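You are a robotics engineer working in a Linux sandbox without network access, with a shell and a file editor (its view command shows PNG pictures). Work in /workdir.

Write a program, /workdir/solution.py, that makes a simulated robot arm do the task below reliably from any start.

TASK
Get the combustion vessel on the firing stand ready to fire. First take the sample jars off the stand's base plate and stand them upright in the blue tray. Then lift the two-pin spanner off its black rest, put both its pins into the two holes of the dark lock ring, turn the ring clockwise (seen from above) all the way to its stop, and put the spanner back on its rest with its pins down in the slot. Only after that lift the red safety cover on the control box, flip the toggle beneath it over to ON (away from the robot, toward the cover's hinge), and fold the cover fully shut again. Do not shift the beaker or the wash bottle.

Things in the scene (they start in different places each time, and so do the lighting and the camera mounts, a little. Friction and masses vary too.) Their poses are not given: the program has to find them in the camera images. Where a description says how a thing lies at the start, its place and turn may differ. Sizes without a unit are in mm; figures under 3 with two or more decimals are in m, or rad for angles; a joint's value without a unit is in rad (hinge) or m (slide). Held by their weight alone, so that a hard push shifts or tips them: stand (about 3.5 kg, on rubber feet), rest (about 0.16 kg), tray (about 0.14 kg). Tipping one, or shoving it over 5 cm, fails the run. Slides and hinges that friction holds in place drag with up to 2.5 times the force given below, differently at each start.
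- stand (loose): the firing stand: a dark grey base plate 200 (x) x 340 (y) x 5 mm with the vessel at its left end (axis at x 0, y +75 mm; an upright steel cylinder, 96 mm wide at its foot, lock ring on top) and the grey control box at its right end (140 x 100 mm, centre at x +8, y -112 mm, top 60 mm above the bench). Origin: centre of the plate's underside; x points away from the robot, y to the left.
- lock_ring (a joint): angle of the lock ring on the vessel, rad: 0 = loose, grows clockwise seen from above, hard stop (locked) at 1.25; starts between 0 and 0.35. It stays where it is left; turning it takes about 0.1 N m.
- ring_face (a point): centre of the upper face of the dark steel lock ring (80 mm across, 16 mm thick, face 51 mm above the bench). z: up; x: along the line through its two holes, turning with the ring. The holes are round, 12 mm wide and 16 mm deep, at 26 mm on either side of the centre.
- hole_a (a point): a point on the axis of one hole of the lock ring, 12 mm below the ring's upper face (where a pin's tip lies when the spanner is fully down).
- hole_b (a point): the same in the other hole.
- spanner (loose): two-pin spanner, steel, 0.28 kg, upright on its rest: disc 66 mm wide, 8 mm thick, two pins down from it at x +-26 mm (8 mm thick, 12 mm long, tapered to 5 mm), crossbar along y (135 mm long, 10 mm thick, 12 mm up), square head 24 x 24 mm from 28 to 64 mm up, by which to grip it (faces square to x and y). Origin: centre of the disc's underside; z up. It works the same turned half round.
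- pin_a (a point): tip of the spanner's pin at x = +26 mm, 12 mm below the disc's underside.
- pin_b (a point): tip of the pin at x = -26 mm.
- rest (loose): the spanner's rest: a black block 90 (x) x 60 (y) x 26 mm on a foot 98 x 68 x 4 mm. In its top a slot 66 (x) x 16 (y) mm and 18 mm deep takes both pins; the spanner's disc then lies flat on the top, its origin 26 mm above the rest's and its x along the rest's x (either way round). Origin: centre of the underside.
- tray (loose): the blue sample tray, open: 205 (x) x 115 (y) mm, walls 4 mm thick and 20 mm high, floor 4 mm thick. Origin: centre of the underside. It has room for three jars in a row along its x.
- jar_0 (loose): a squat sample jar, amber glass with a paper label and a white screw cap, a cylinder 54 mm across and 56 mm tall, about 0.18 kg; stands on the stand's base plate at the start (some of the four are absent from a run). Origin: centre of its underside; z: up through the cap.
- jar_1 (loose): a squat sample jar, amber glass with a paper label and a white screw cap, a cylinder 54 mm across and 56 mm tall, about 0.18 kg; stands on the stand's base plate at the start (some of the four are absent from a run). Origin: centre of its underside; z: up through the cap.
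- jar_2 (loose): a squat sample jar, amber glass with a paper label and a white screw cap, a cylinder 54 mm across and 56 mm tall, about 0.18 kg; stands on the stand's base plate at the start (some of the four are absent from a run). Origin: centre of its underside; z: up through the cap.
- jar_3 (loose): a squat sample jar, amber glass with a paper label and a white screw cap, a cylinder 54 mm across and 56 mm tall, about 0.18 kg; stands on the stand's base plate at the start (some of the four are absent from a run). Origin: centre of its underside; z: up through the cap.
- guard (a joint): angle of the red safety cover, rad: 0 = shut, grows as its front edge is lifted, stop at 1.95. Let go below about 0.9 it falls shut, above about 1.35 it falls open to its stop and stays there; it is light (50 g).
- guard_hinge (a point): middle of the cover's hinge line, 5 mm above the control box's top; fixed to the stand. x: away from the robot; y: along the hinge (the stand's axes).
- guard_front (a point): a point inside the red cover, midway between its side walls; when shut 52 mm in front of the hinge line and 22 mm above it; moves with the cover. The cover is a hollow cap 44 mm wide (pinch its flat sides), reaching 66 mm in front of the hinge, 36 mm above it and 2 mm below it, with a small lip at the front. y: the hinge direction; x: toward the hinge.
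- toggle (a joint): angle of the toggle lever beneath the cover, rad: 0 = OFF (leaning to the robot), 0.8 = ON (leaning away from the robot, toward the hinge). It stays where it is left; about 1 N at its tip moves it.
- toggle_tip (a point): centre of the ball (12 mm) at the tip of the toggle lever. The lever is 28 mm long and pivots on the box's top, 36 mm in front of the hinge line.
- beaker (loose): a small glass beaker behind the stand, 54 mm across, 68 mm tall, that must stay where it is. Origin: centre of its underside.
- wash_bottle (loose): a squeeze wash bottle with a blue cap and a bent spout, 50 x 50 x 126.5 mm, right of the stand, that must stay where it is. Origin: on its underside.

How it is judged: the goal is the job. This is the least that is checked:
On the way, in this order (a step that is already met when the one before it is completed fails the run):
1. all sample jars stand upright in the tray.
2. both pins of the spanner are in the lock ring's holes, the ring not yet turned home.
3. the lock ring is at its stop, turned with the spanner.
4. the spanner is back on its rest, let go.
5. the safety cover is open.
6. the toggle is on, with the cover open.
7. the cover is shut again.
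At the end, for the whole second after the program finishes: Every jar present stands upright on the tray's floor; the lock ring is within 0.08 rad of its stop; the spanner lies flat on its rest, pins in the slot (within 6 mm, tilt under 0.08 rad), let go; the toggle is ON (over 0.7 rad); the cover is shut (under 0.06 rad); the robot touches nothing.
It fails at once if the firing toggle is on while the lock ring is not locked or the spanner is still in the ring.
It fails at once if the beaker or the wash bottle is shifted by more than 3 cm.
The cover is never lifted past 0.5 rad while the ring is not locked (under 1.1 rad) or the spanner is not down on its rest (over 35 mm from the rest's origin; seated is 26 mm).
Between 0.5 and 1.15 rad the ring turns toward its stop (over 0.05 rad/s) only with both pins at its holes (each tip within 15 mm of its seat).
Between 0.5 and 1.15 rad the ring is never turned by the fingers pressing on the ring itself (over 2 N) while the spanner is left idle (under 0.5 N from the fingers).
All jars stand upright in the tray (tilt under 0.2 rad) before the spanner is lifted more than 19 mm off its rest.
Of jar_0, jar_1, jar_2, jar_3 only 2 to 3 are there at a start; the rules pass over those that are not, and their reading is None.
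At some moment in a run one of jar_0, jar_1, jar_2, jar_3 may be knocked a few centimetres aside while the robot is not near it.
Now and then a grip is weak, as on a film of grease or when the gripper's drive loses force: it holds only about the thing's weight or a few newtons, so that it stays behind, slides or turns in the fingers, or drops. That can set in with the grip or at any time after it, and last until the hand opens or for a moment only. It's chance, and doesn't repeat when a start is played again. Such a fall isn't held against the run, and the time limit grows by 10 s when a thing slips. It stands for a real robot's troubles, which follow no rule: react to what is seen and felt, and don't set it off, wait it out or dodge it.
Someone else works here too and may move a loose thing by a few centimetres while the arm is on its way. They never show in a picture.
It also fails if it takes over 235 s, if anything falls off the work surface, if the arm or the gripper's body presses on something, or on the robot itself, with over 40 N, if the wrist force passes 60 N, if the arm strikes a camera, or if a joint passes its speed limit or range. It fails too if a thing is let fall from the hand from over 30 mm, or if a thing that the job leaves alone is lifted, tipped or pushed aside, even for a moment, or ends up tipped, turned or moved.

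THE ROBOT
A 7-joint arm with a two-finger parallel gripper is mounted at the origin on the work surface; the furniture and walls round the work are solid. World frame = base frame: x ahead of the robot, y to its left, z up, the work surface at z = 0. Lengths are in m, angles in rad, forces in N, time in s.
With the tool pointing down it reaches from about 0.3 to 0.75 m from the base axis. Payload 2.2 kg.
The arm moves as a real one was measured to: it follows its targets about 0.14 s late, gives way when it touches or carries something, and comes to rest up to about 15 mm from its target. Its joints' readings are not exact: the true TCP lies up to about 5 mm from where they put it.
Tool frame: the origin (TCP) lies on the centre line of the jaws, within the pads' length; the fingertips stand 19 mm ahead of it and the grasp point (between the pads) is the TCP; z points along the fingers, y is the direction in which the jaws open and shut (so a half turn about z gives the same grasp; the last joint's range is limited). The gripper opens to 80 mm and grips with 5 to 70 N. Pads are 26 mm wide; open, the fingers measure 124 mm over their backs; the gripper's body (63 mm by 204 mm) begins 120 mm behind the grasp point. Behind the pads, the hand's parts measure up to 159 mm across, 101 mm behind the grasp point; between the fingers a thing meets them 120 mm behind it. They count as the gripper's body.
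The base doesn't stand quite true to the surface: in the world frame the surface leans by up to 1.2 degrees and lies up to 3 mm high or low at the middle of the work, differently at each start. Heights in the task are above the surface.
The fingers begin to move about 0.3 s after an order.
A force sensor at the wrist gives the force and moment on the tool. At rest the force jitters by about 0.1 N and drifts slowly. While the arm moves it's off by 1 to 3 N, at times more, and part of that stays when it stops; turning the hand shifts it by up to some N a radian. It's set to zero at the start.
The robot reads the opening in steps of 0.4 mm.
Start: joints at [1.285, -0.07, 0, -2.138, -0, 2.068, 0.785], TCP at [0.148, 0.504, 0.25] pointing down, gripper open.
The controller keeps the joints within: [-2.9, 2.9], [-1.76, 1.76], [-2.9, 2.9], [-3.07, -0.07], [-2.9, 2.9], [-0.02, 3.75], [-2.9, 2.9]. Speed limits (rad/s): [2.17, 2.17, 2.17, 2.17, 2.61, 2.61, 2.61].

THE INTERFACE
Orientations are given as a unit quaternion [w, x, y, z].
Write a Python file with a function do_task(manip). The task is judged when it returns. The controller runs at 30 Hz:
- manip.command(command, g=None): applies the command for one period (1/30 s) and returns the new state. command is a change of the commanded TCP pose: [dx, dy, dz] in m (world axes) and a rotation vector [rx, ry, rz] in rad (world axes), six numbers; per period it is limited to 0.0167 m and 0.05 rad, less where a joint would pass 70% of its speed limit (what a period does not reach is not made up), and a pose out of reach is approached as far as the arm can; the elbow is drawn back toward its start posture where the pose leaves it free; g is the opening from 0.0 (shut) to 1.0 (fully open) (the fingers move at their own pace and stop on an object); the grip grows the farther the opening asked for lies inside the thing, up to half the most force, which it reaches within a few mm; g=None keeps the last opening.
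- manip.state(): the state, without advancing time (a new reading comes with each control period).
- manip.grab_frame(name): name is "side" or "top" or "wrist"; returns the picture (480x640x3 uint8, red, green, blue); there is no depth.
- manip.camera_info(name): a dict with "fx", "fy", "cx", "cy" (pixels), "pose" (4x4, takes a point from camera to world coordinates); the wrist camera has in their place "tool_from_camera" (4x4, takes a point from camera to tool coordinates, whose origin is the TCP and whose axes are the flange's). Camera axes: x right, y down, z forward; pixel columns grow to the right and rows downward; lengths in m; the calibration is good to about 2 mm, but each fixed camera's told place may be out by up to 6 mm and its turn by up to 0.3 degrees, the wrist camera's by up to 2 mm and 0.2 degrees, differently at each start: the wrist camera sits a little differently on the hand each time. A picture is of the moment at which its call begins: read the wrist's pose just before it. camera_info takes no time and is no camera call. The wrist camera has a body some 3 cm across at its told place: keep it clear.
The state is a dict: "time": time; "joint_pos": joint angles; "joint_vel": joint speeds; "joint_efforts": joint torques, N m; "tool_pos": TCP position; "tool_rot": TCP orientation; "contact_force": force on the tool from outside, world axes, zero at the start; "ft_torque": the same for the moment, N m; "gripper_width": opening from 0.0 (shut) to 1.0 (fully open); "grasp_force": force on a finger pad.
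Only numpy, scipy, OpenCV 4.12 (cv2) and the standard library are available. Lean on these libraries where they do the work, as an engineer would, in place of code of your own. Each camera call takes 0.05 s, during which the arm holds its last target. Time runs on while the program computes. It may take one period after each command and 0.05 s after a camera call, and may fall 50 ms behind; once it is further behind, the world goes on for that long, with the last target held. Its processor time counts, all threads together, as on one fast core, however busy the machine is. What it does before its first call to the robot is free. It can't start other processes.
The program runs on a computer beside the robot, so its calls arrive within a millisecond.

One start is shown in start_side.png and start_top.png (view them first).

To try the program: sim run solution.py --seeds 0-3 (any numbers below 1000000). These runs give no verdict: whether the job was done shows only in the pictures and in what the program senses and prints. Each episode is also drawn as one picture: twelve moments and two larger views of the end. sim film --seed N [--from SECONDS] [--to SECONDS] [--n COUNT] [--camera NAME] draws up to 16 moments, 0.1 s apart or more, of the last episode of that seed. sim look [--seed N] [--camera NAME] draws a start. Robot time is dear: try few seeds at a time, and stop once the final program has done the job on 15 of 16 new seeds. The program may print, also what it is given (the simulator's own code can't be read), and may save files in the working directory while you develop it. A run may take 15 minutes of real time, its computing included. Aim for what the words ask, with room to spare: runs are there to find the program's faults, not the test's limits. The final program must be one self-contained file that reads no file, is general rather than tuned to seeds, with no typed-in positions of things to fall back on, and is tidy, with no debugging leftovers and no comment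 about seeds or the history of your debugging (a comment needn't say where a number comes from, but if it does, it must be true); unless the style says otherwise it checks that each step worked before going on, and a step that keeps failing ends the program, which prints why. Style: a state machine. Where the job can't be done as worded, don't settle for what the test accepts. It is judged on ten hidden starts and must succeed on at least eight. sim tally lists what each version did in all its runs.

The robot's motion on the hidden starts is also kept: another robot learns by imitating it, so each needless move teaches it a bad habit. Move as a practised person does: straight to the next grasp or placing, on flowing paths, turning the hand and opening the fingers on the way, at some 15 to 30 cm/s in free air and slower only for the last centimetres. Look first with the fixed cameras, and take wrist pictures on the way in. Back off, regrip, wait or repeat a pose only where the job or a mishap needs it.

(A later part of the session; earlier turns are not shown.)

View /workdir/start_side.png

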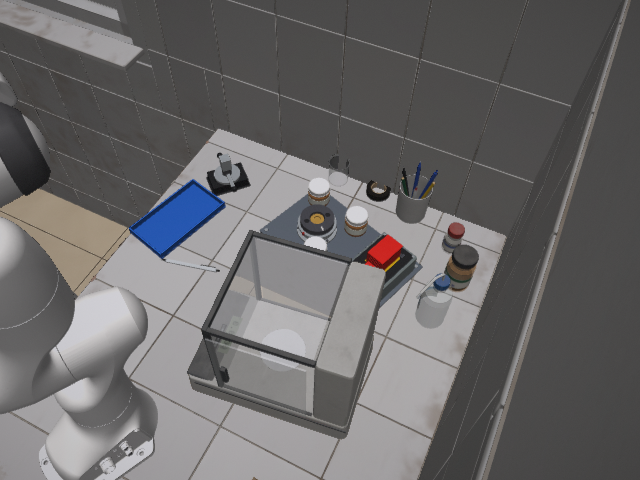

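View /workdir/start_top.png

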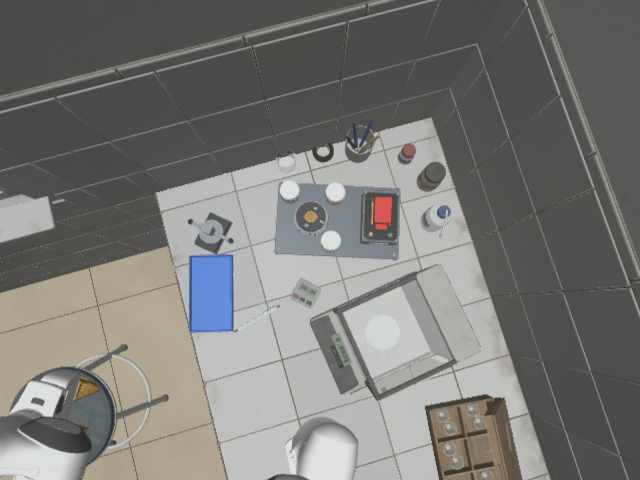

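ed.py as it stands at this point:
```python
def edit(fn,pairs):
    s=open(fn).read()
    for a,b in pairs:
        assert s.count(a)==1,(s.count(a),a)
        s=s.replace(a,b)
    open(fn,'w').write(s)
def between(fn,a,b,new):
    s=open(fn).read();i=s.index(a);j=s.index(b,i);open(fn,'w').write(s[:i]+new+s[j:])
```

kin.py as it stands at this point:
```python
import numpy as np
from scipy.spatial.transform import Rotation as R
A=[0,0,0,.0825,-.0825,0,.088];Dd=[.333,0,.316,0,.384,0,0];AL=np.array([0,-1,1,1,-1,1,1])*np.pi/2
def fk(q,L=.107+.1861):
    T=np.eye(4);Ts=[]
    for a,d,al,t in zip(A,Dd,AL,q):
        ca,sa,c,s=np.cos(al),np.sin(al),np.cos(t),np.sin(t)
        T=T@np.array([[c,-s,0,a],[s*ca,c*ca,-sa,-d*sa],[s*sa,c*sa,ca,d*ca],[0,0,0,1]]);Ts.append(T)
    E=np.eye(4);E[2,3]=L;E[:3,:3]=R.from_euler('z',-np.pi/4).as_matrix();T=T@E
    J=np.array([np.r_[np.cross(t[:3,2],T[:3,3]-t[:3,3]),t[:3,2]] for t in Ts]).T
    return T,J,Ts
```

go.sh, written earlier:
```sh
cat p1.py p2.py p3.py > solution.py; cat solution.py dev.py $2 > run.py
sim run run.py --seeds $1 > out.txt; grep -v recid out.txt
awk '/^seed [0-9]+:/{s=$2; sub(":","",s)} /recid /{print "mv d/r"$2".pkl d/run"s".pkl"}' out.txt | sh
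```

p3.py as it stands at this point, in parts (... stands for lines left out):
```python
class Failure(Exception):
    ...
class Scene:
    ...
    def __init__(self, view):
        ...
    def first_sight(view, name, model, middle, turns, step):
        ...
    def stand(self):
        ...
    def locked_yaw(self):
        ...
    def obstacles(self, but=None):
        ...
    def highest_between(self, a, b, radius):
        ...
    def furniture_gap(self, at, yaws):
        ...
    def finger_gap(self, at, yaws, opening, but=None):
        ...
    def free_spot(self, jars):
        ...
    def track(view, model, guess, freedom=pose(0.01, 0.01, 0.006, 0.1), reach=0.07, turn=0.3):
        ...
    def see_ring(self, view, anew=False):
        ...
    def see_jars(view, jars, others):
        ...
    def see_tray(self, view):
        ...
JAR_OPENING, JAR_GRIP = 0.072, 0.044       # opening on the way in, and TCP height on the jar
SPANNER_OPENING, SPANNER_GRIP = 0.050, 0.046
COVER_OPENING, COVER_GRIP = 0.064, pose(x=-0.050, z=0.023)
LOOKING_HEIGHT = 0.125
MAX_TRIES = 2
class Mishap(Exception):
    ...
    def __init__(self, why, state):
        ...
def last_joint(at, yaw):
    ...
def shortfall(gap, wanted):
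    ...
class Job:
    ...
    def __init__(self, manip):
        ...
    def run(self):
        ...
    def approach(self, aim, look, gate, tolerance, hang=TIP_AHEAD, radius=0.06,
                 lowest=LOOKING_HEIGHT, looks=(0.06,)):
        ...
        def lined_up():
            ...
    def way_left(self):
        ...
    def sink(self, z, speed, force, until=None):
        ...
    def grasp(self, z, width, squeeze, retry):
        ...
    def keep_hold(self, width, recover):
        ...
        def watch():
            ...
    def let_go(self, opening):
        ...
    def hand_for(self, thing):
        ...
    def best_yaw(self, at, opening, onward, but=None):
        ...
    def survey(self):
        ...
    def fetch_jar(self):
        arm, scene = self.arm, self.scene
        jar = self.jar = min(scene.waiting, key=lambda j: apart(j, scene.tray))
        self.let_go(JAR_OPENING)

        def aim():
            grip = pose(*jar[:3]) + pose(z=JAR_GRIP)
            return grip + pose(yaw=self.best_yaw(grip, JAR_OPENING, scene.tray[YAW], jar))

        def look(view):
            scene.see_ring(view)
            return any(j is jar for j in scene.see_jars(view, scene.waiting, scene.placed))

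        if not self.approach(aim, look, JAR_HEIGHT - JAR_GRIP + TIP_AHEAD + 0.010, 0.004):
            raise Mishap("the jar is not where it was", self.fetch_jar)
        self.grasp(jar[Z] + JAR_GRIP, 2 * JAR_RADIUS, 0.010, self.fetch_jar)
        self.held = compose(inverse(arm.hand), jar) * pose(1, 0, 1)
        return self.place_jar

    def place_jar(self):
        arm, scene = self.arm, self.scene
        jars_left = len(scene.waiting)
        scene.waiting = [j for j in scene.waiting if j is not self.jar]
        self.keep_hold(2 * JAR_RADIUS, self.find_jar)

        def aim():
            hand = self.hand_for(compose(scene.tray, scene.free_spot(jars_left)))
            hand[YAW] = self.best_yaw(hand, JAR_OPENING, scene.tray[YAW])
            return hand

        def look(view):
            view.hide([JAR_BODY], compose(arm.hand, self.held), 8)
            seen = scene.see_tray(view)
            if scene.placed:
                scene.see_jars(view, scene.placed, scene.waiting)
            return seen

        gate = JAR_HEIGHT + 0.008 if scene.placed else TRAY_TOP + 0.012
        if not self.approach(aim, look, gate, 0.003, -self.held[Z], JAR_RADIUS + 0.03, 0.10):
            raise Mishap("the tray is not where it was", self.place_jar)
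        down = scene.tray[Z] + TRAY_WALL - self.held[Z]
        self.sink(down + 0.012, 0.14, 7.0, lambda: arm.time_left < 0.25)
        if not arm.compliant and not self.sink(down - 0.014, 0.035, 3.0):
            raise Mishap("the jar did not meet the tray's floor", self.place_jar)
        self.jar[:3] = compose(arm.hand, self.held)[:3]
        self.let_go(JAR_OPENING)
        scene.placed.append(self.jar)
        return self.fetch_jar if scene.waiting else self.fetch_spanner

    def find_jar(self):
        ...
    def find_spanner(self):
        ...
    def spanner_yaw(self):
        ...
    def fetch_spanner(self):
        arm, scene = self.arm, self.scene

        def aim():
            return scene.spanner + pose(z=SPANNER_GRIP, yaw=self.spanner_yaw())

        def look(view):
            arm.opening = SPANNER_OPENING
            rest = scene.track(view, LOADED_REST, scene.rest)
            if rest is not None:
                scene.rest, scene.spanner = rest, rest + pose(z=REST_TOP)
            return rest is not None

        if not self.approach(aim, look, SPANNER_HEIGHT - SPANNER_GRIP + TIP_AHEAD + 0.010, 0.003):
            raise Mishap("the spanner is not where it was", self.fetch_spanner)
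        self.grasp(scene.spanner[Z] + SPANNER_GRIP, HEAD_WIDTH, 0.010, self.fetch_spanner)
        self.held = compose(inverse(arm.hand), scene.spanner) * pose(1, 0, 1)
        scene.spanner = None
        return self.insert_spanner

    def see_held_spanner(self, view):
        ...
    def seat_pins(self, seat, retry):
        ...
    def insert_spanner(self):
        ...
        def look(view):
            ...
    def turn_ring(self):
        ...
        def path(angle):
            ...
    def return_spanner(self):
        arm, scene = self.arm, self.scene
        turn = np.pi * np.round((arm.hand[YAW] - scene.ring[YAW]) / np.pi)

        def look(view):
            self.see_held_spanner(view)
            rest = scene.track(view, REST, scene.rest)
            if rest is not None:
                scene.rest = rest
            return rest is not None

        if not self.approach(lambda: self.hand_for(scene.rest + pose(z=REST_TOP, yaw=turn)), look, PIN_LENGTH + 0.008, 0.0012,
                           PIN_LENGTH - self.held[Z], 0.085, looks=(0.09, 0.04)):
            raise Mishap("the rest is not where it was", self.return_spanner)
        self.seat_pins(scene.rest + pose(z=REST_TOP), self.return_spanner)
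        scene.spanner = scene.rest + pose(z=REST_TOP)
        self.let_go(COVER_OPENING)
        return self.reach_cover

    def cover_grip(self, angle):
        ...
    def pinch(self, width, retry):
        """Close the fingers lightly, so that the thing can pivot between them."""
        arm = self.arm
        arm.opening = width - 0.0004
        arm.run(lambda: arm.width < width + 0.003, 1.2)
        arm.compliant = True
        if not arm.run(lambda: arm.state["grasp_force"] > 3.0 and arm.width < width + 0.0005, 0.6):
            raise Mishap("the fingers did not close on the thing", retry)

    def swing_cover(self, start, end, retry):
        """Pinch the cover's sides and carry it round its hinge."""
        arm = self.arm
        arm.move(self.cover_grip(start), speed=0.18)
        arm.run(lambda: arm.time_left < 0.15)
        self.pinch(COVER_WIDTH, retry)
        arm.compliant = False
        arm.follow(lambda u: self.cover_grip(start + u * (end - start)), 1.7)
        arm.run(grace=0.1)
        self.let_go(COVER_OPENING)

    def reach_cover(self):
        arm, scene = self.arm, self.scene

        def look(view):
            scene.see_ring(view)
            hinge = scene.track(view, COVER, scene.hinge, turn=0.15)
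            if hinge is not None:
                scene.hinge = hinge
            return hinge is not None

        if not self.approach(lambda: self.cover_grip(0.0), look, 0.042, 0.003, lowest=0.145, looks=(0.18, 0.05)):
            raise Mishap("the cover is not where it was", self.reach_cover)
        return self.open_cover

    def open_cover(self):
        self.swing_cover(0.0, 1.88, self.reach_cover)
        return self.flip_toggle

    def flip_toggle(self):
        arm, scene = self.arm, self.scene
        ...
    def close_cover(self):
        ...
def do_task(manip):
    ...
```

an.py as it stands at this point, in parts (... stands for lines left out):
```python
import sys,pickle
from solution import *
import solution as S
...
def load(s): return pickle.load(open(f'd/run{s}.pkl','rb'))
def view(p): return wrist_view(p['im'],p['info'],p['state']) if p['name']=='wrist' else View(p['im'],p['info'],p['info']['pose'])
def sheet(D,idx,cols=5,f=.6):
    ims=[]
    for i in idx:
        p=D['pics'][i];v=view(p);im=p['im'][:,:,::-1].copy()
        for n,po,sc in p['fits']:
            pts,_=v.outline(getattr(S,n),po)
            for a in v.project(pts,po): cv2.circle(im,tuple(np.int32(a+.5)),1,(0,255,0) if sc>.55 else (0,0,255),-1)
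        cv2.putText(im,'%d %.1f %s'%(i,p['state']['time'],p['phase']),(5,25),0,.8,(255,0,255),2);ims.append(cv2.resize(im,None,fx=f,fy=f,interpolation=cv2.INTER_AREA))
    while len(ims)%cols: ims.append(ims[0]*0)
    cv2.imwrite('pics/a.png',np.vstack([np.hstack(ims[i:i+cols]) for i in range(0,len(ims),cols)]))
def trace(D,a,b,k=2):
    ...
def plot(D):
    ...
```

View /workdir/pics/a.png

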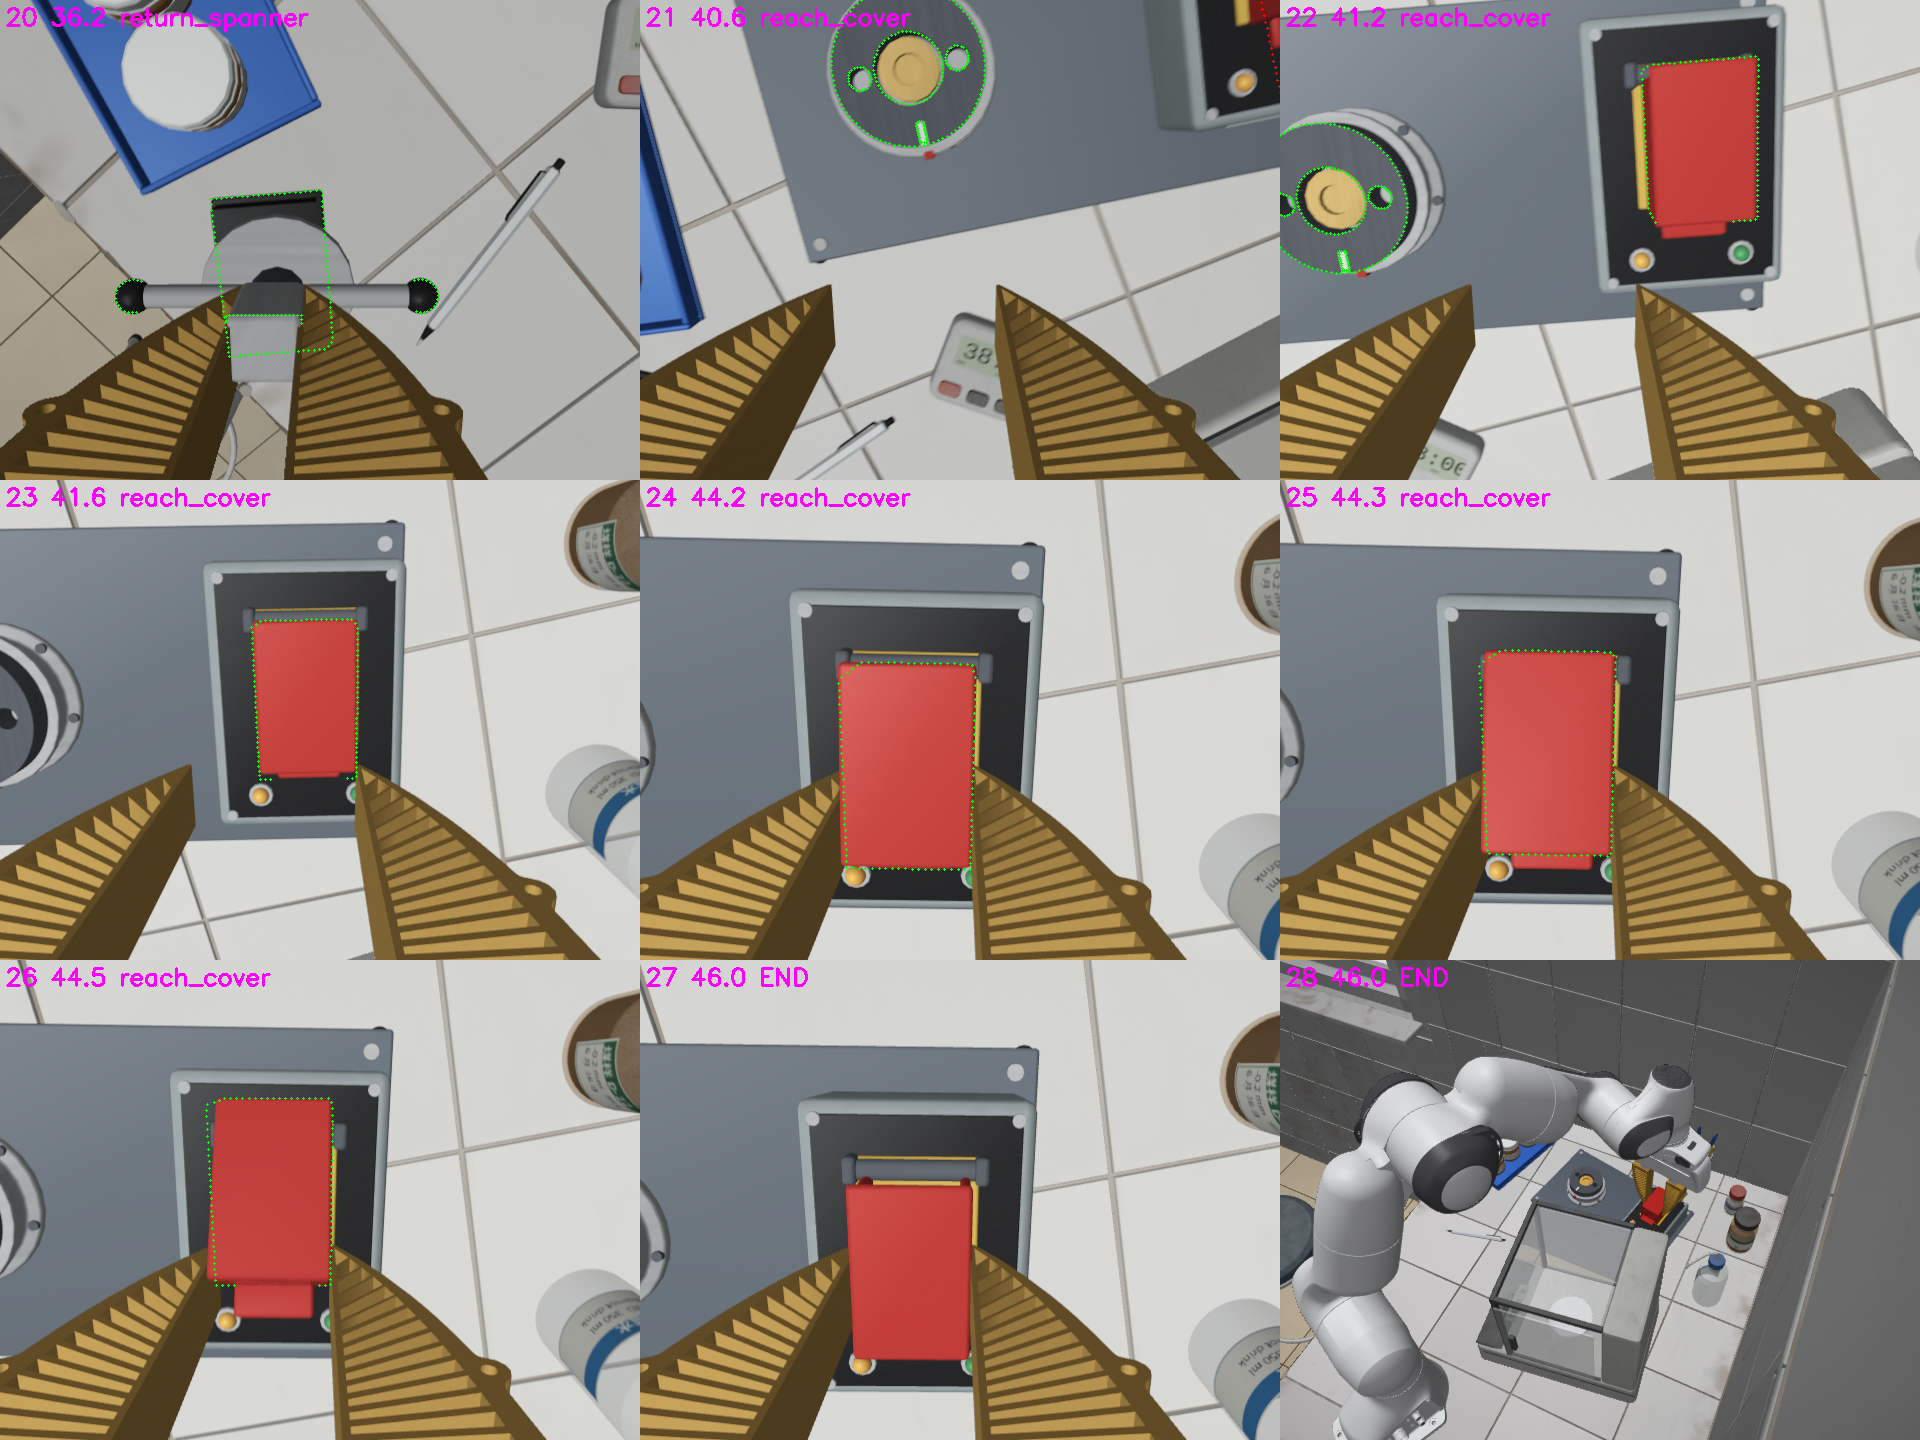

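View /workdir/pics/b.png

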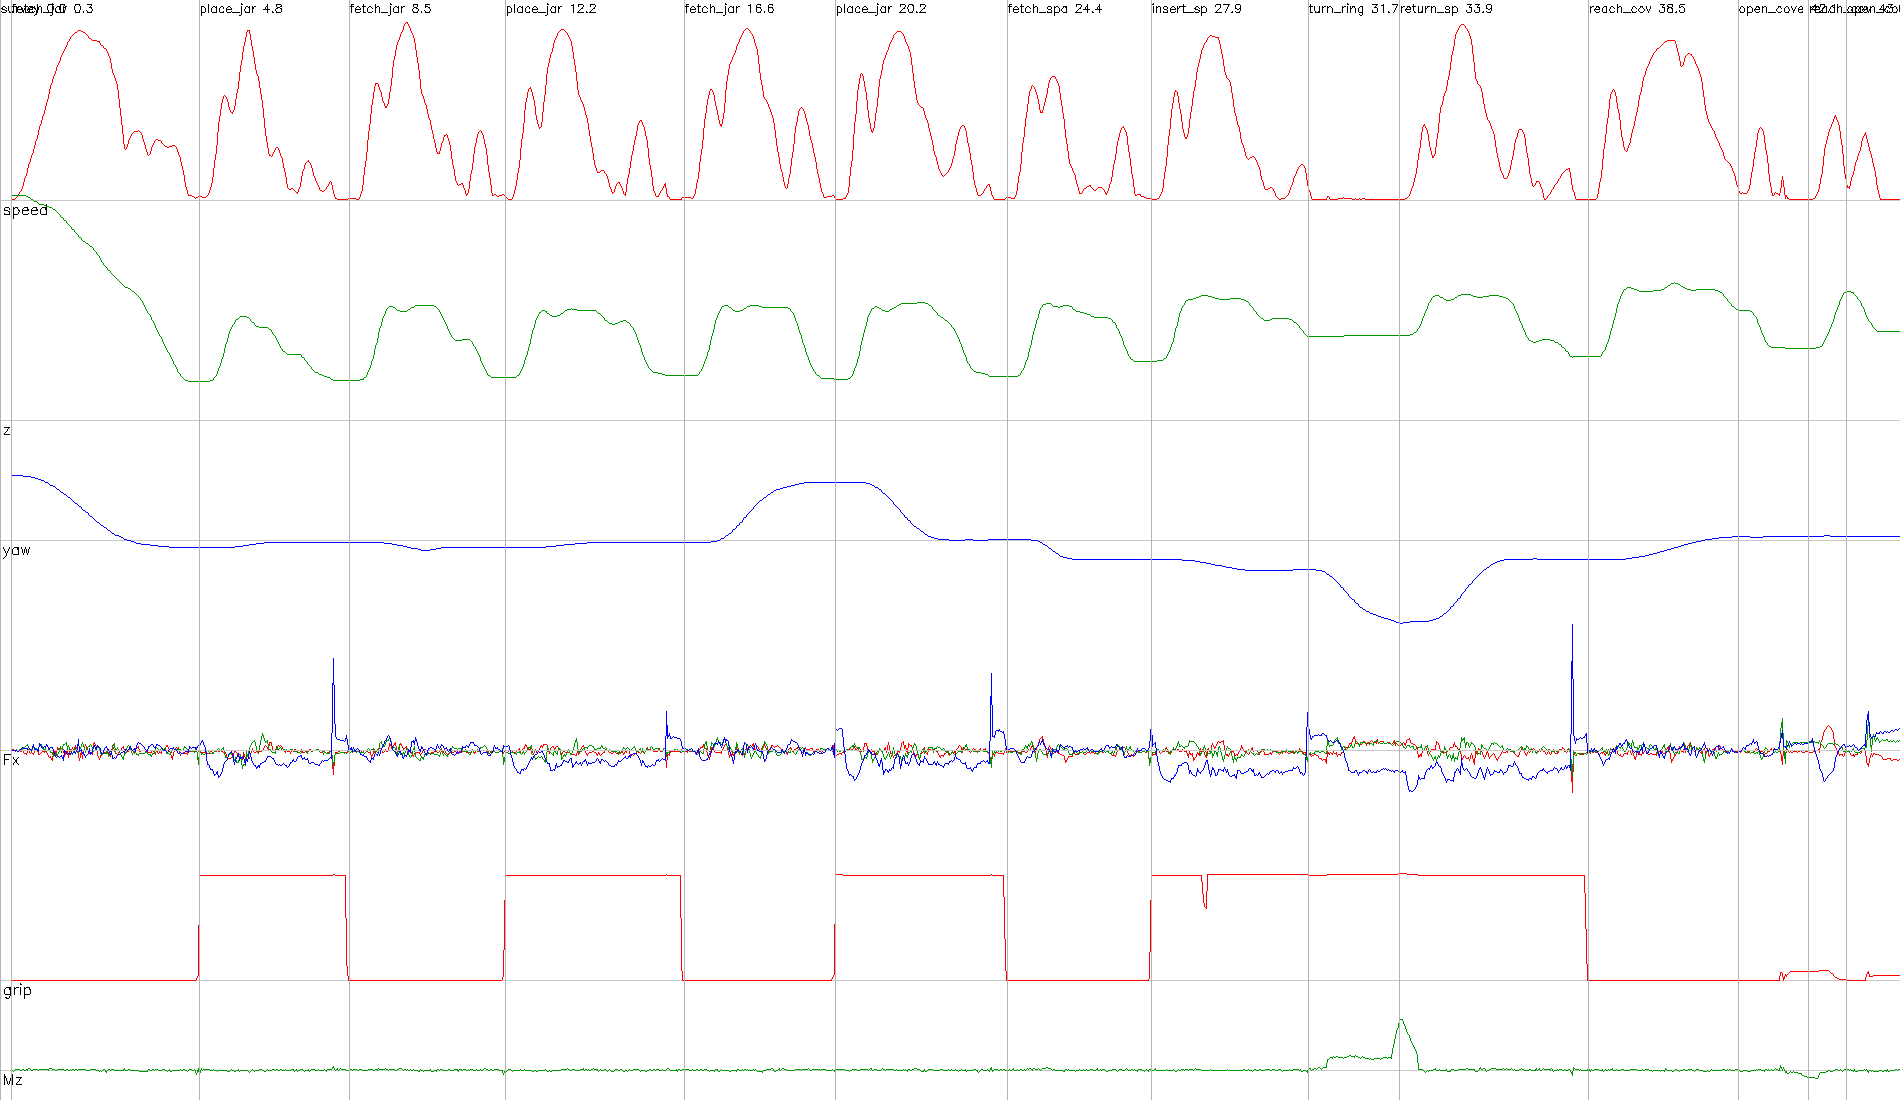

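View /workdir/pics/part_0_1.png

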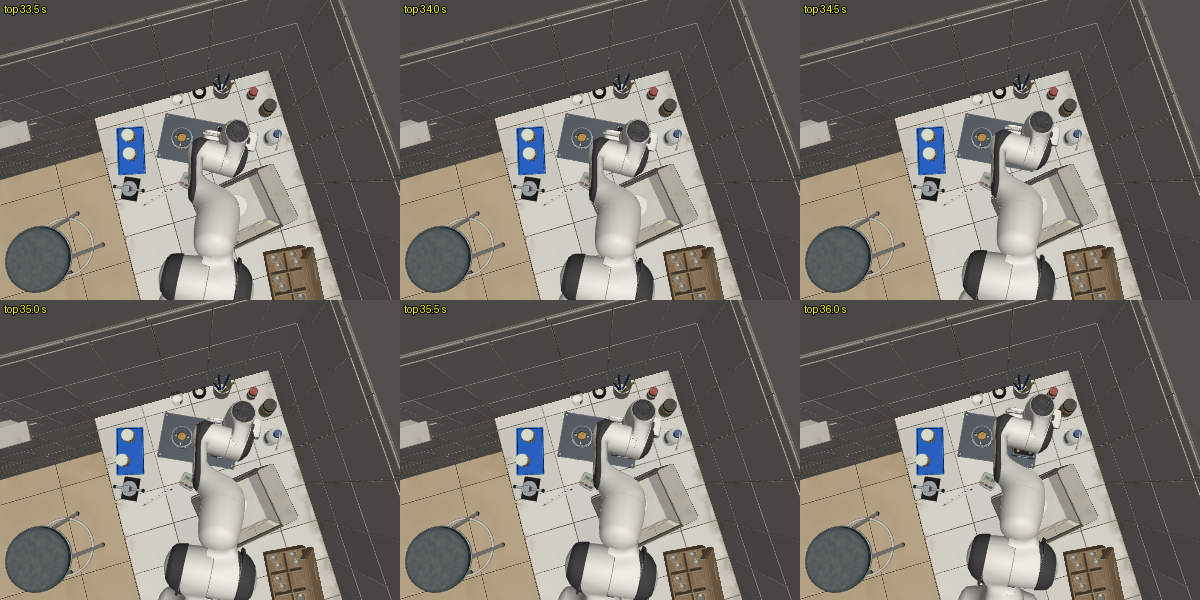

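```bash
cd /workdir; python3 - <<'E'
from ed import *
edit('p3.py',[('width - 0.0004','width - 0.00055'),('["grasp_force"] > 3.0 and','["grasp_force"] > 2.0 and'),
('''        if not self.approach(lambda: self.cover_grip(0.0), look, 0.042, 0.003,''','''        self.let_go(COVER_OPENING)
        if not self.approach(lambda: self.cover_grip(0.0), look, 0.042, 0.005,'''),
('TIP_AHEAD + 0.010, 0.004)','TIP_AHEAD + 0.010, 0.005)'),('TIP_AHEAD + 0.010, 0.003)','TIP_AHEAD + 0.010, 0.005)'),('gate, 0.003, -self','gate, 0.004, -self'),
('arm.time_left < 0.25','arm.time_left < 0.35')])
E
python3 -c "
from an import *
D=load(2);sheet(D,range(1,21),5,.6);import shutil;shutil.copy('pics/a.png','pics/c.png')"
sh go.sh 3; python3 an.py 3; python3 -c "
from an import *
D=load(3);t=[e[0] for e in D['ev'] if e[1]=='open_cover'][0];trace(D,t,100,3);n=len(D['pics']);sheet(D,range(n-6,n),3,1)"
```

View /workdir/pics/a.png

View /workdir/pics/c.png

```text
seed 3: ran (23.75 s, 0.17 s of it while the program computed)
  peaks (forces smoothed over 0.04 s; joint_speed as a share of its limit): {'wrist_N': 8.09, 'joint_speed': 0.36}; upsets: ['tray was moved 25 mm at 1.5 s']
  printed:
    22.4 s, place_jar: the thing slipped out of the fingers
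    Stopped: jar lost
    end 22.4
seed 3 drawn, picture: /workdir/pics/film_19_3.png
1 run
0.00 survey
0.22 fetch_jar
5.18 place_jar
8.62 touch 15.0 mm above target; off [-0.2 -0.1  0.  -0.1  0.1 -0. ]
9.02 fetch_jar
12.85 place_jar
17.08 touch 18.4 mm above target; off [ 1.   1.2  0.   0.1 -0.5  0.3]
17.48 fetch_jar
21.82 place_jar
22.35 find_jar
0 0.0 TRAY [401.1 278.9   0.   -6.1   0.    0. ] 1.00
0 0.0 LOADED_REST [562.5 284.3   0.  102.9   0.    0. ] 0.72
0 0.0 BRASS_BOSS [585.5  29.5  51.    0.    0.    0. ] 1.00
0 0.0 COVER [ 671.9 -145.4   65.   174.6    0.     0. ] 1.00
1 3.2 RING [ 582.1   32.1   48.4 -217.4    0.     0. ] 0.99
1 3.2 CAP [631.2 101.3   2.4   0.    0.    0. ] 0.66
1 3.2 CAP [629.6 -39.6   2.4   0.    0.    0. ] 1.00
2 3.8 CAP [630.8  98.9   2.4   0.    0.    0. ] 0.90
2 3.8 CAP [629.5 -39.9   2.4   0.    0.    0. ] 0.94
3 6.7 TRAY [382.4 303.2  -6.4  -6.1   0.    0. ] 1.00
4 7.2 TRAY [383.7 302.2  -6.8  -2.6   0.    0. ] 1.00
5 11.2 RING [ 580.9   34.3   48.4 -213.     0.     0. ] 0.98
5 11.2 CAP [550.  -72.9   2.4   0.    0.    0. ] 0.95
5 11.2 CAP [625.2 -38.9   2.4   0.    0.    0. ] 0.64
6 11.6 RING [ 580.8   34.2   49.2 -209.6    0.     0. ] 0.97
6 11.6 CAP [627.8 -38.9   3.2   0.    0.    0. ] 0.92
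6 11.6 CAP [550.1 -74.3   3.2   0.    0.    0. ] 0.67
7 15.1 TRAY [383.7 303.8  -8.1  -2.9   0.    0. ] 1.00
7 15.1 CAP [449.1 302.9  -3.1   0.    0.    0. ] 0.98
8 15.6 TRAY [384.4 302.6  -7.5  -4.5   0.    0. ] 1.00
8 15.6 CAP [449.7 302.1  -2.6   0.    0.    0. ] 0.88
9 19.8 RING [ 581.1   34.    48.6 -213.4    0.     0. ] 0.96
9 19.8 CAP [628.7 -38.5   2.6   0.    0.    0. ] 1.00
10 20.3 RING [ 581.1   34.2   48.6 -215.6    0.     0. ] 0.97
10 20.3 CAP [628.8 -39.    2.6   0.    0.    0. ] 0.78
Traceback (most recent call last):
  File "<string>", line 3, in <module>
    D=load(3);t=[e[0] for e in D['ev'] if e[1]=='open_cover'][0];trace(D,t,100,3);n=len(D['pics']);sheet(D,range(n-6,n),3,1)
                ~~~~~~~~~~~~~~~~~~~~~~~~~~~~~~~~~~~~~~~~~~~~~^^^
IndexError: list index out of range
```

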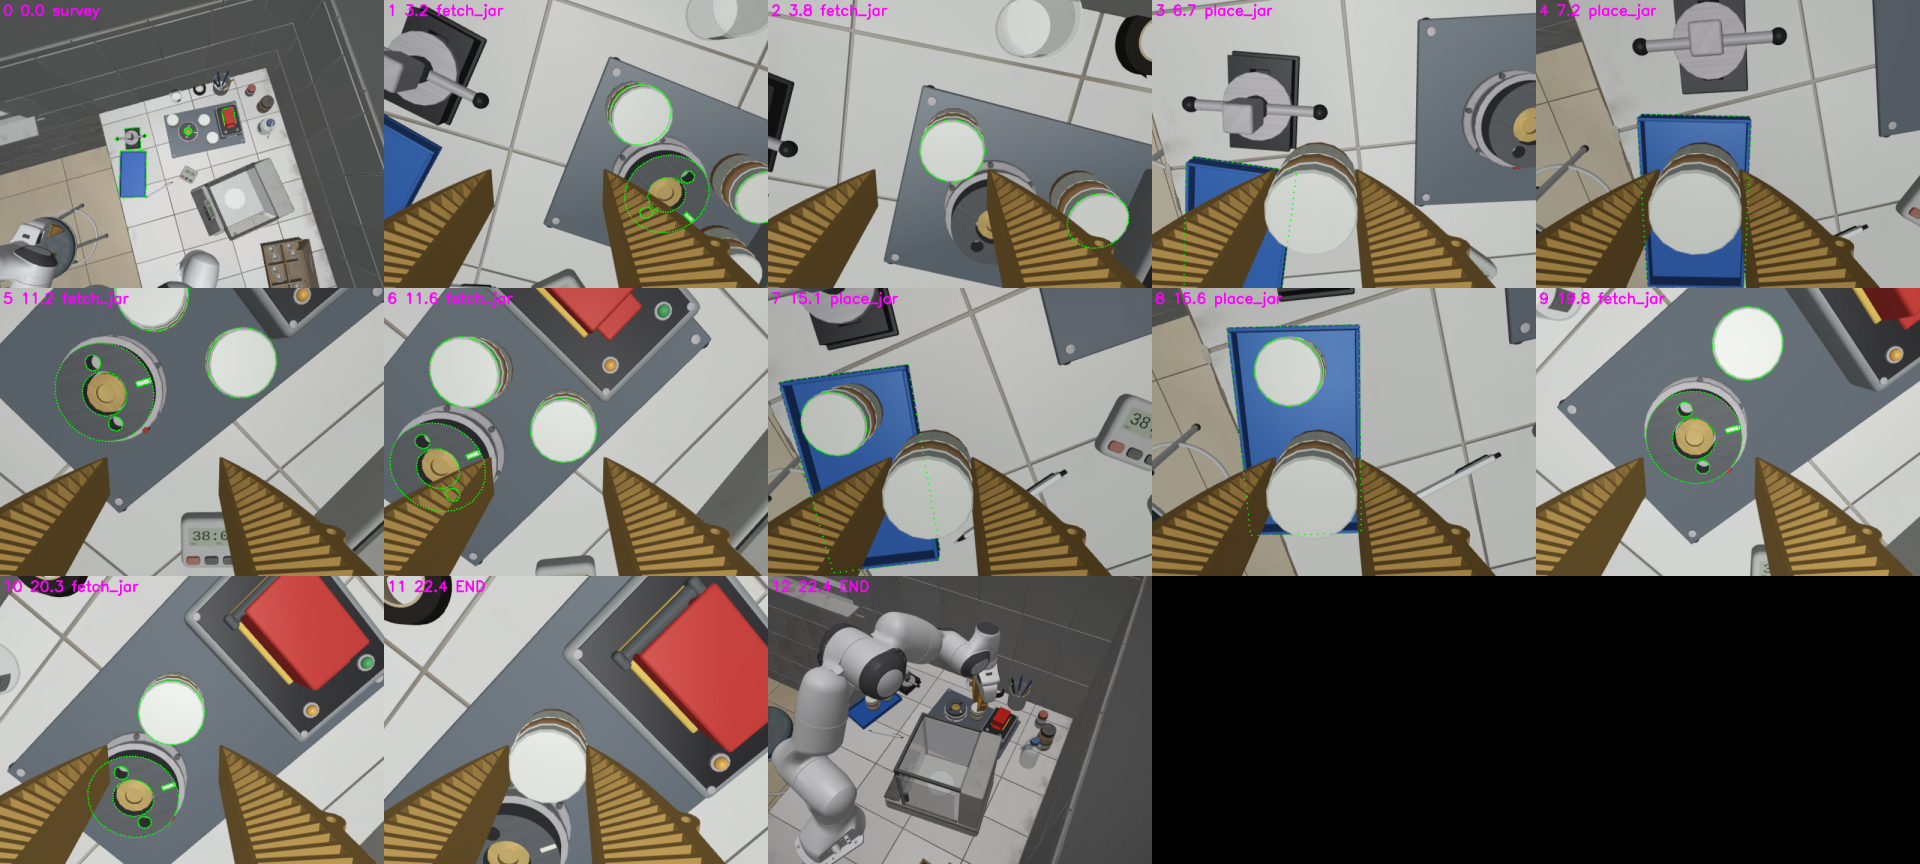

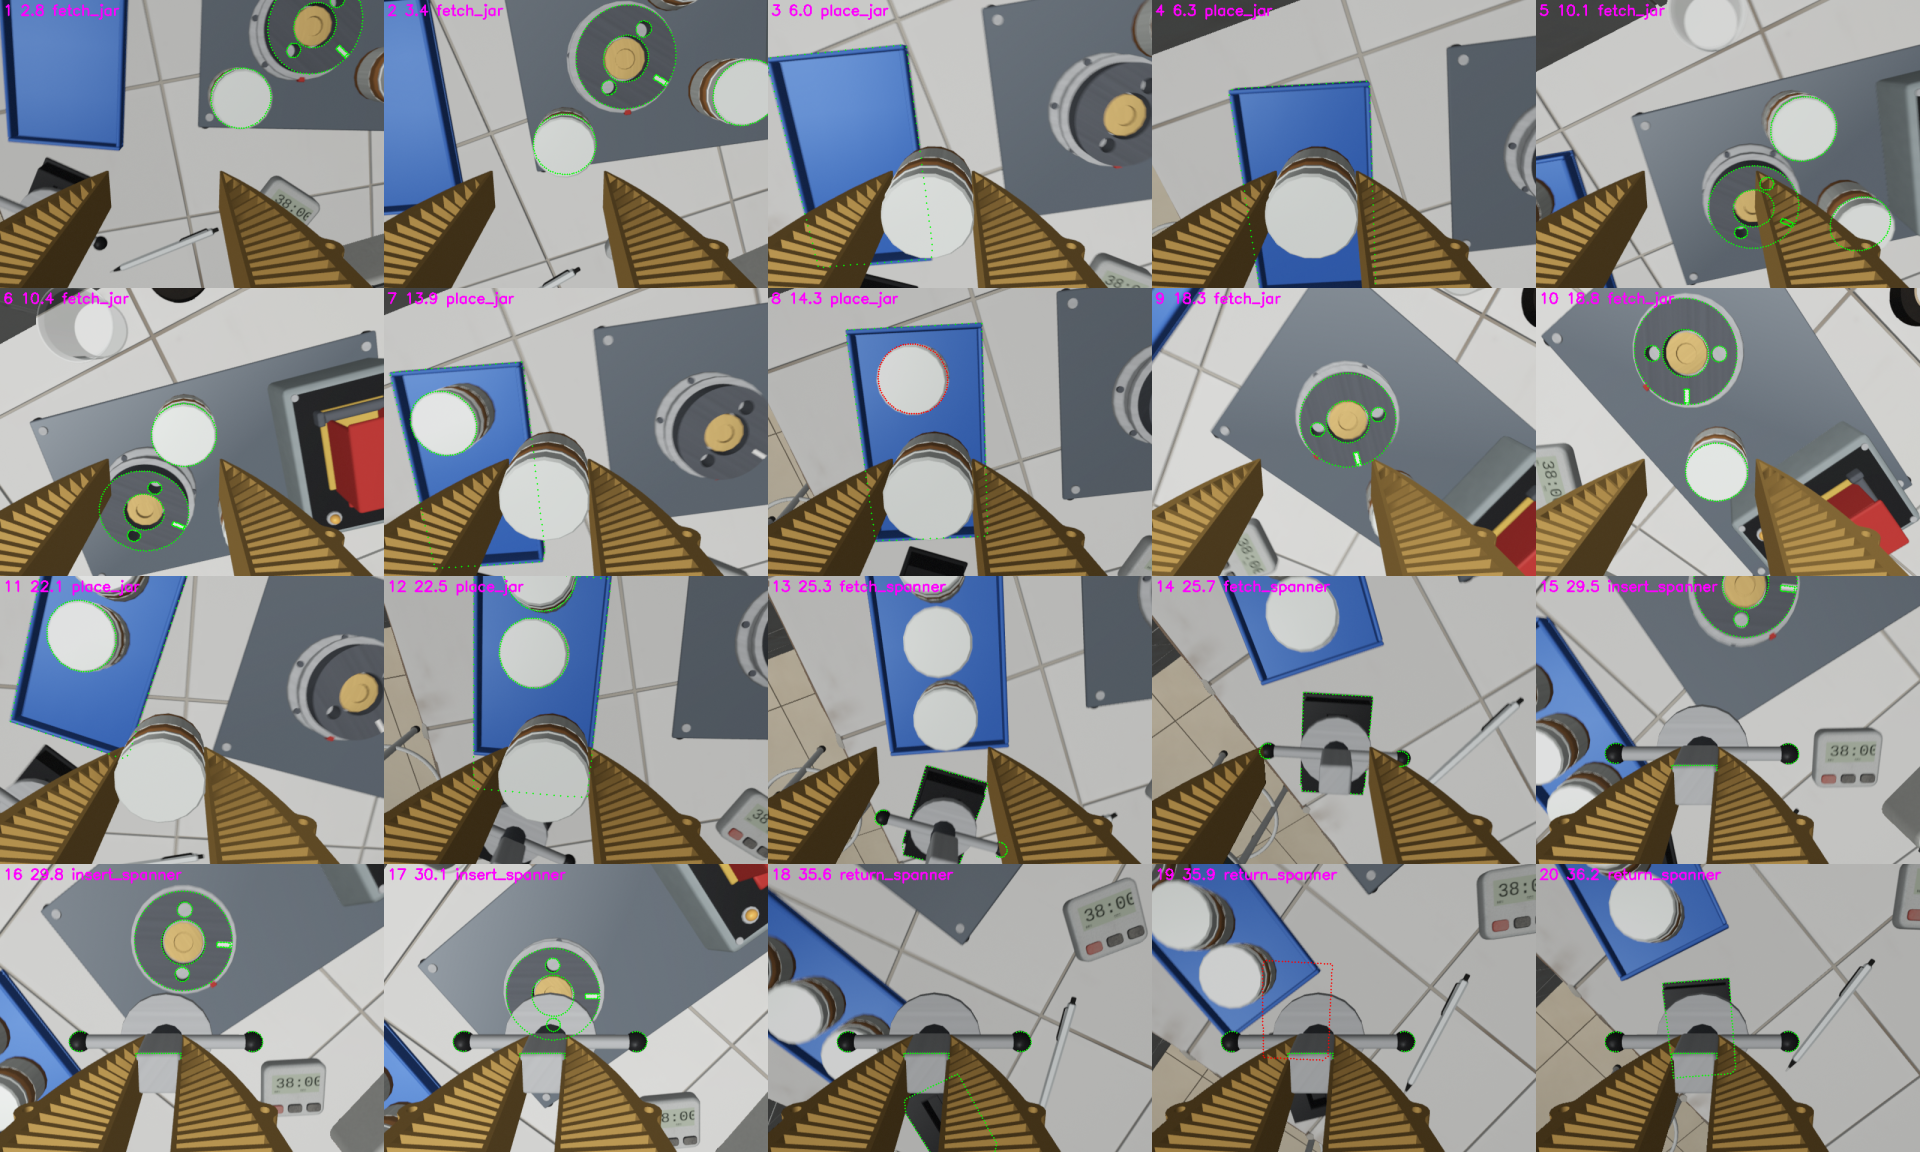

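```bash
cd /workdir; cat > t5.py <<'E'
from an import *
import kin
D=load(3);trace(D,21.7,23,1);D=load(2);trace(D,29.1,29.5,1)
D=load(1);l=[l for l in D['log'] if l['time']<25.2][-1];print(l['joint_pos'],hand_pose(l))
q0=np.array([1.285,-.07,0,-2.138,0,2.068,.785])
def ik(p,q):
    for i in range(300):
        T,J,_=kin.fk(q);e=twist(matrix(p)@FLIP,T);Ji=np.linalg.pinv(J);q=q+.5*Ji@e+(np.eye(7)-Ji@J)@((q0-q)*np.array([0,0,1,0,0,0,0]))*.3
    return q
for pit in (-.25,0,.25): print(pit,ik(pose(.578,.06,.09,-1.915,pit),l['joint_pos']))
for s in (1,2):
  for l in load(s)['log'][::150]: print(l['joint_pos'],last_joint(l['tool_pos'],hand_pose(l)[3]))
E
python3 t5.py
```

```text
21.72 fetch_ja 0 [ 631.6  -38.9   44.5 -602.     1.4    4.5] [-2.8 -0.   2.2  2.  -1.4 -4.5] [ 0.  -0.3  0.2] -0.00 w59.5 g44.0 F0.0
21.75 fetch_ja 0 [ 631.6  -38.9   44.4 -602.1    1.6    4.8] [-2.8 -0.1  2.2  2.1 -1.6 -4.8] [-0.2 -0.2 -0.1] -0.01 w56.3 g44.0 F0.0
21.78 fetch_ja 1 [ 631.6  -38.9   44.4 -602.     1.7    4.9] [-2.8 -0.1  2.2  2.  -1.7 -4.9] [-0.5 -0.8  0.1] -0.00 w53.1 g44.0 F1.6
21.82 fetch_ja 1 [ 631.6  -38.8   44.4 -601.7    1.7    5. ] [-2.8 -0.2  2.2  1.7 -1.7 -5. ] [-0.1 -0.4  0.1] -0.01 w51.2 g44.0 F35.0
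21.85 place_ja 1 [ 631.6  -38.8   44.4 -601.4    1.8    5. ] [-2.8 -0.2  2.4  1.4 -1.8 -5. ] [-0.  -0.5  0.6] 0.00 w51.2 g44.0 F35.0
21.88 place_ja 1 [ 631.6  -38.8   44.4 -601.1    1.8    5.1] [-2.8 -0.2  3.2  1.1 -1.8 -5.1] [ 0.  -0.4  0.4] 0.00 w51.2 g44.0 F35.0
21.92 place_ja 1 [ 631.6  -38.8   44.4 -600.8    1.9    5.3] [-2.8 -0.2  4.5  0.8 -1.9 -5.3] [ 0.  -0.5 -0.1] -0.01 w51.2 g44.0 F35.0
21.95 place_ja 1 [ 631.6  -38.8   44.4 -600.5    1.9    5.4] [-2.8 -0.2  6.3  0.5 -1.9 -5.4] [ 0.  -0.3 -0.7] -0.01 w51.2 g44.0 F35.0
21.98 place_ja 1 [ 631.6  -38.7   44.5 -600.1    2.     5.6] [-2.8 -0.3  8.8  0.1 -2.  -5.6] [-0.  -0.3 -1.3] -0.02 w50.8 g44.0 F35.3
22.02 place_ja 1 [ 631.7  -38.7   44.6 -599.7    2.     5.8] [-2.9 -0.3 11.9 -0.3 -2.  -5.8] [-0.2 -0.1 -1.7] -0.01 w51.5 g44.0 F13.9
22.05 place_ja 1 [ 631.8  -38.6   44.9 -599.1    1.5    6.2] [-3.  -0.4 15.2 -0.9 -1.5 -6.2] [-0.  -0.1 -2. ] -0.00 w51.9 g44.0 F10.9
22.08 place_ja 1 [ 632.2  -38.6   45.7 -598.4    0.6    6.8] [-3.4 -0.4 18.6 -1.6 -0.6 -6.8] [-0.1 -0.2 -2.1] -0.00 w51.9 g44.0 F10.2
22.12 place_ja 1 [ 632.6  -38.6   47.  -597.6   -0.8    7.6] [-3.8 -0.4 22.  -2.4  0.8 -7.6] [-0.  -0.7 -2.1] 0.01 w51.9 g44.0 F10.1
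22.15 place_ja 1 [ 633.   -38.6   48.8 -596.7   -1.9    8.2] [-4.2 -0.4 25.  -3.3  1.9 -8.2] [ 0.1 -0.6 -2.3] 0.00 w51.9 g44.0 F10.0
22.18 place_ja 1 [ 633.2  -38.6   51.3 -595.8   -2.6    8.7] [-4.4 -0.4 27.7 -4.2  2.6 -8.7] [-0.2 -0.5 -2.1] -0.00 w51.9 g44.0 F10.0
22.22 place_ja 1 [ 633.2  -38.6   54.4 -594.8   -2.8    9. ] [-4.4 -0.4 29.7 -5.2  2.8 -9. ] [-0.1 -0.3 -2.6] 0.00 w51.5 g44.0 F10.0
22.25 place_ja 0 [ 633.1  -38.5   58.2 -593.9   -2.7    9.3] [-4.4 -0.4 31.1 -6.   2.7 -9.3] [-0.3  0.1 -2. ] -0.00 w51.5 g44.0 F10.0
22.28 place_ja 0 [ 632.8  -38.5   62.6 -592.6   -2.3    9.1] [-4.3 -0.1 31.8 -6.9  2.3 -9.1] [-0.1  0.1 -1.8] 0.00 w51.2 g44.0 F10.0
22.32 place_ja 0 [ 632.3  -38.5   67.7 -590.9   -1.5    8.4] [-4.2  0.3 31.4 -7.9  1.5 -8.4] [-0.5  0.1 -2.2] -0.01 w50.8 g44.0 F10.0
22.35 place_ja 0 [ 631.7  -38.5   73.4 -589.4   -0.8    7.8] [-4.1  0.8 30.2 -8.5  0.8 -7.8] [-0.6  0.7 -1.5] -0.01 w49.6 g44.0 F9.9
29.10 insert_s 0 [ 420.2  224.2  137.9 -445.    -4.5    3.5] [ 31.2 -25.1  -2.5 -21.    4.5  -3.5] [-0.2 -0.4 -2.6] -0.01 w21.8 g14.0 F35.0
29.13 insert_s 0 [ 425.7  217.9  138.2 -450.2   -4.5    3.6] [ 31.7 -25.5  -2.8 -21.8   4.5  -3.6] [ 0.2  0.1 -2.5] -0.01 w21.8 g14.0 F26.9
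29.17 insert_s 0 [ 431.3  211.4  138.4 -455.4   -4.6    3.5] [ 32.1 -25.9  -2.9 -22.5   4.6  -3.5] [-0.5  0.5 -2. ] -0.00 w22.2 g14.0 F24.3
29.20 insert_s 0 [ 437.1  204.8  138.4 -460.7   -4.7    3.1] [ 32.4 -26.2  -3.  -23.3   4.7  -3.1] [-0.9 -0.4 -1.3] -0.01 w22.2 g14.0 F23.7
29.23 insert_s 0 [ 442.8  198.1  138.1 -466.1   -4.5    2.1] [ 32.8 -26.3  -2.7 -24.    4.5  -2.1] [-0.1 -0.7 -1.3] -0.00 w21.8 g14.0 F35.0
29.27 insert_s 0 [ 448.6  191.2  137.7 -471.5   -4.5    1. ] [ 33.2 -26.4  -2.3 -24.6   4.5  -1. ] [ 0.1 -0.4 -2.1] -0.01 w21.8 g14.0 F35.0
29.30 insert_s 0 [ 454.5  184.3  137.2 -476.9   -4.6   -0.3] [ 33.4 -26.4  -1.8 -25.3   4.6   0.3] [-0.3 -0.4 -3.4] 0.00 w21.8 g14.0 F35.0
29.33 insert_s 0 [ 460.5  177.4  136.7 -482.6   -4.5   -1.5] [ 33.6 -26.4  -1.3 -25.7   4.5   1.5] [ 0.3  0.2 -3. ] -0.00 w21.8 g14.0 F35.0
29.37 insert_s 0 [ 466.4  170.5  136.2 -488.3   -4.1   -2.4] [ 33.6 -26.3  -0.8 -25.9   4.1   2.4] [ 0.8 -0.9 -2.2] -0.00 w21.8 g14.0 F35.0
29.40 insert_s 0 [ 472.4  163.7  135.7 -494.2   -3.4   -3. ] [ 33.6 -26.2  -0.3 -25.9   3.4   3. ] [ 0.2 -0.3 -2.6] -0.00 w21.8 g14.0 F35.0
29.43 insert_s 0 [ 478.5  156.9  135.2 -500.2   -2.6   -3.3] [ 33.5 -26.    0.2 -25.8   2.6   3.3] [ 0.3 -0.  -3.1] -0.00 w21.8 g14.0 F35.0
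29.47 insert_s 0 [ 484.5  150.1  134.9 -506.1   -1.7   -3.4] [ 33.2 -25.8   0.6 -25.6   1.7   3.4] [ 1.  -0.8 -3.1] -0.01 w21.8 g14.0 F35.0
29.50 insert_s 0 [ 490.5  143.4  134.6 -511.9   -0.9   -3.4] [ 32.8 -25.3   0.8 -25.3   0.9   3.4] [ 1.   0.3 -2.4] -0.01 w21.8 g14.0 F35.0
[ 0.3017  0.3077 -0.1921 -2.0953  0.0451  2.3984  2.7858] [ 0.5788  0.0608  0.0903 -1.9157 -0.0239  0.0134]
-0.25 [ 0.1881  0.3875 -0.     -1.948  -0.2648  2.1898  3.0585]
0 [ 0.1034  0.3017 -0.     -2.0973  0.      2.399   2.8038]
0.25 [ 0.0349  0.2625 -0.     -2.1907  0.3992  2.5089  2.4184]
[ 1.285  -0.0695 -0.0011 -2.1375 -0.      2.0679  0.785 ] 0.7854006675527134
[ 0.4447  0.1804 -0.1885 -2.2206  0.0705  2.4041 -0.5785] -0.5228934863291874
[ 0.2082  0.236  -0.0879 -2.0834  0.0319  2.3183  0.1929] 0.2162782740867356
[ 0.4425  0.3874  0.0587 -2.0861 -0.0395  2.4749  1.2622] 1.234629066822841
[ 0.5387 -0.0678 -0.0782 -2.4576 -0.0072  2.3963  1.5745] 1.5697800258812142
[ 0.3424  0.2219 -0.1829 -2.0948  0.0154  2.3065  2.664 ] 2.6651519388208156
[ 0.4693 -0.1597 -0.2032 -2.538  -0.0461  2.4039  1.2718] 1.2387358974727034
[-0.1317  0.3537 -0.0921 -1.9768  0.0482  2.3325  0.7403] 0.7738528025929288
[-0.1935  0.391  -0.0296 -1.8301  0.0231  2.2226  0.7547] 0.7720463879564714
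[-0.1964  0.4454 -0.0256 -1.847   0.0136  2.2925  0.7597] 0.7684530809998132
[ 1.285  -0.0694 -0.0011 -2.1375 -0.      2.0679  0.785 ] 0.7854138482572741
[ 0.3852  0.1854 -0.1775 -2.2655  0.0636  2.4517  1.0943] 1.1430703750350055
[ 0.0937  0.4241 -0.1082 -1.8395  0.0573  2.2625  0.8993] 0.9361236834742688
[ 0.4036  0.4709  0.0593 -1.9407 -0.0397  2.4082  1.3237] 1.298244027314881
[-0.0335  0.2139 -0.0442 -2.1986  0.03    2.4155 -0.4597] -0.4338732804429035
[ 0.5648 -0.0542  0.0927 -2.494   0.0055  2.4443  1.8268] 1.8305284413187657
[ 0.2532  0.2621 -0.1575 -2.1062  0.0242  2.3961  1.4696] 1.4770626960297284
[ 0.5284 -0.0853  0.145  -2.4847 -0.0471  2.4206  1.8921] 1.8393884331961556
[ 0.0936  0.2409 -0.3028 -2.04    0.0901  2.2696  0.4936] 0.5548955765533776
```

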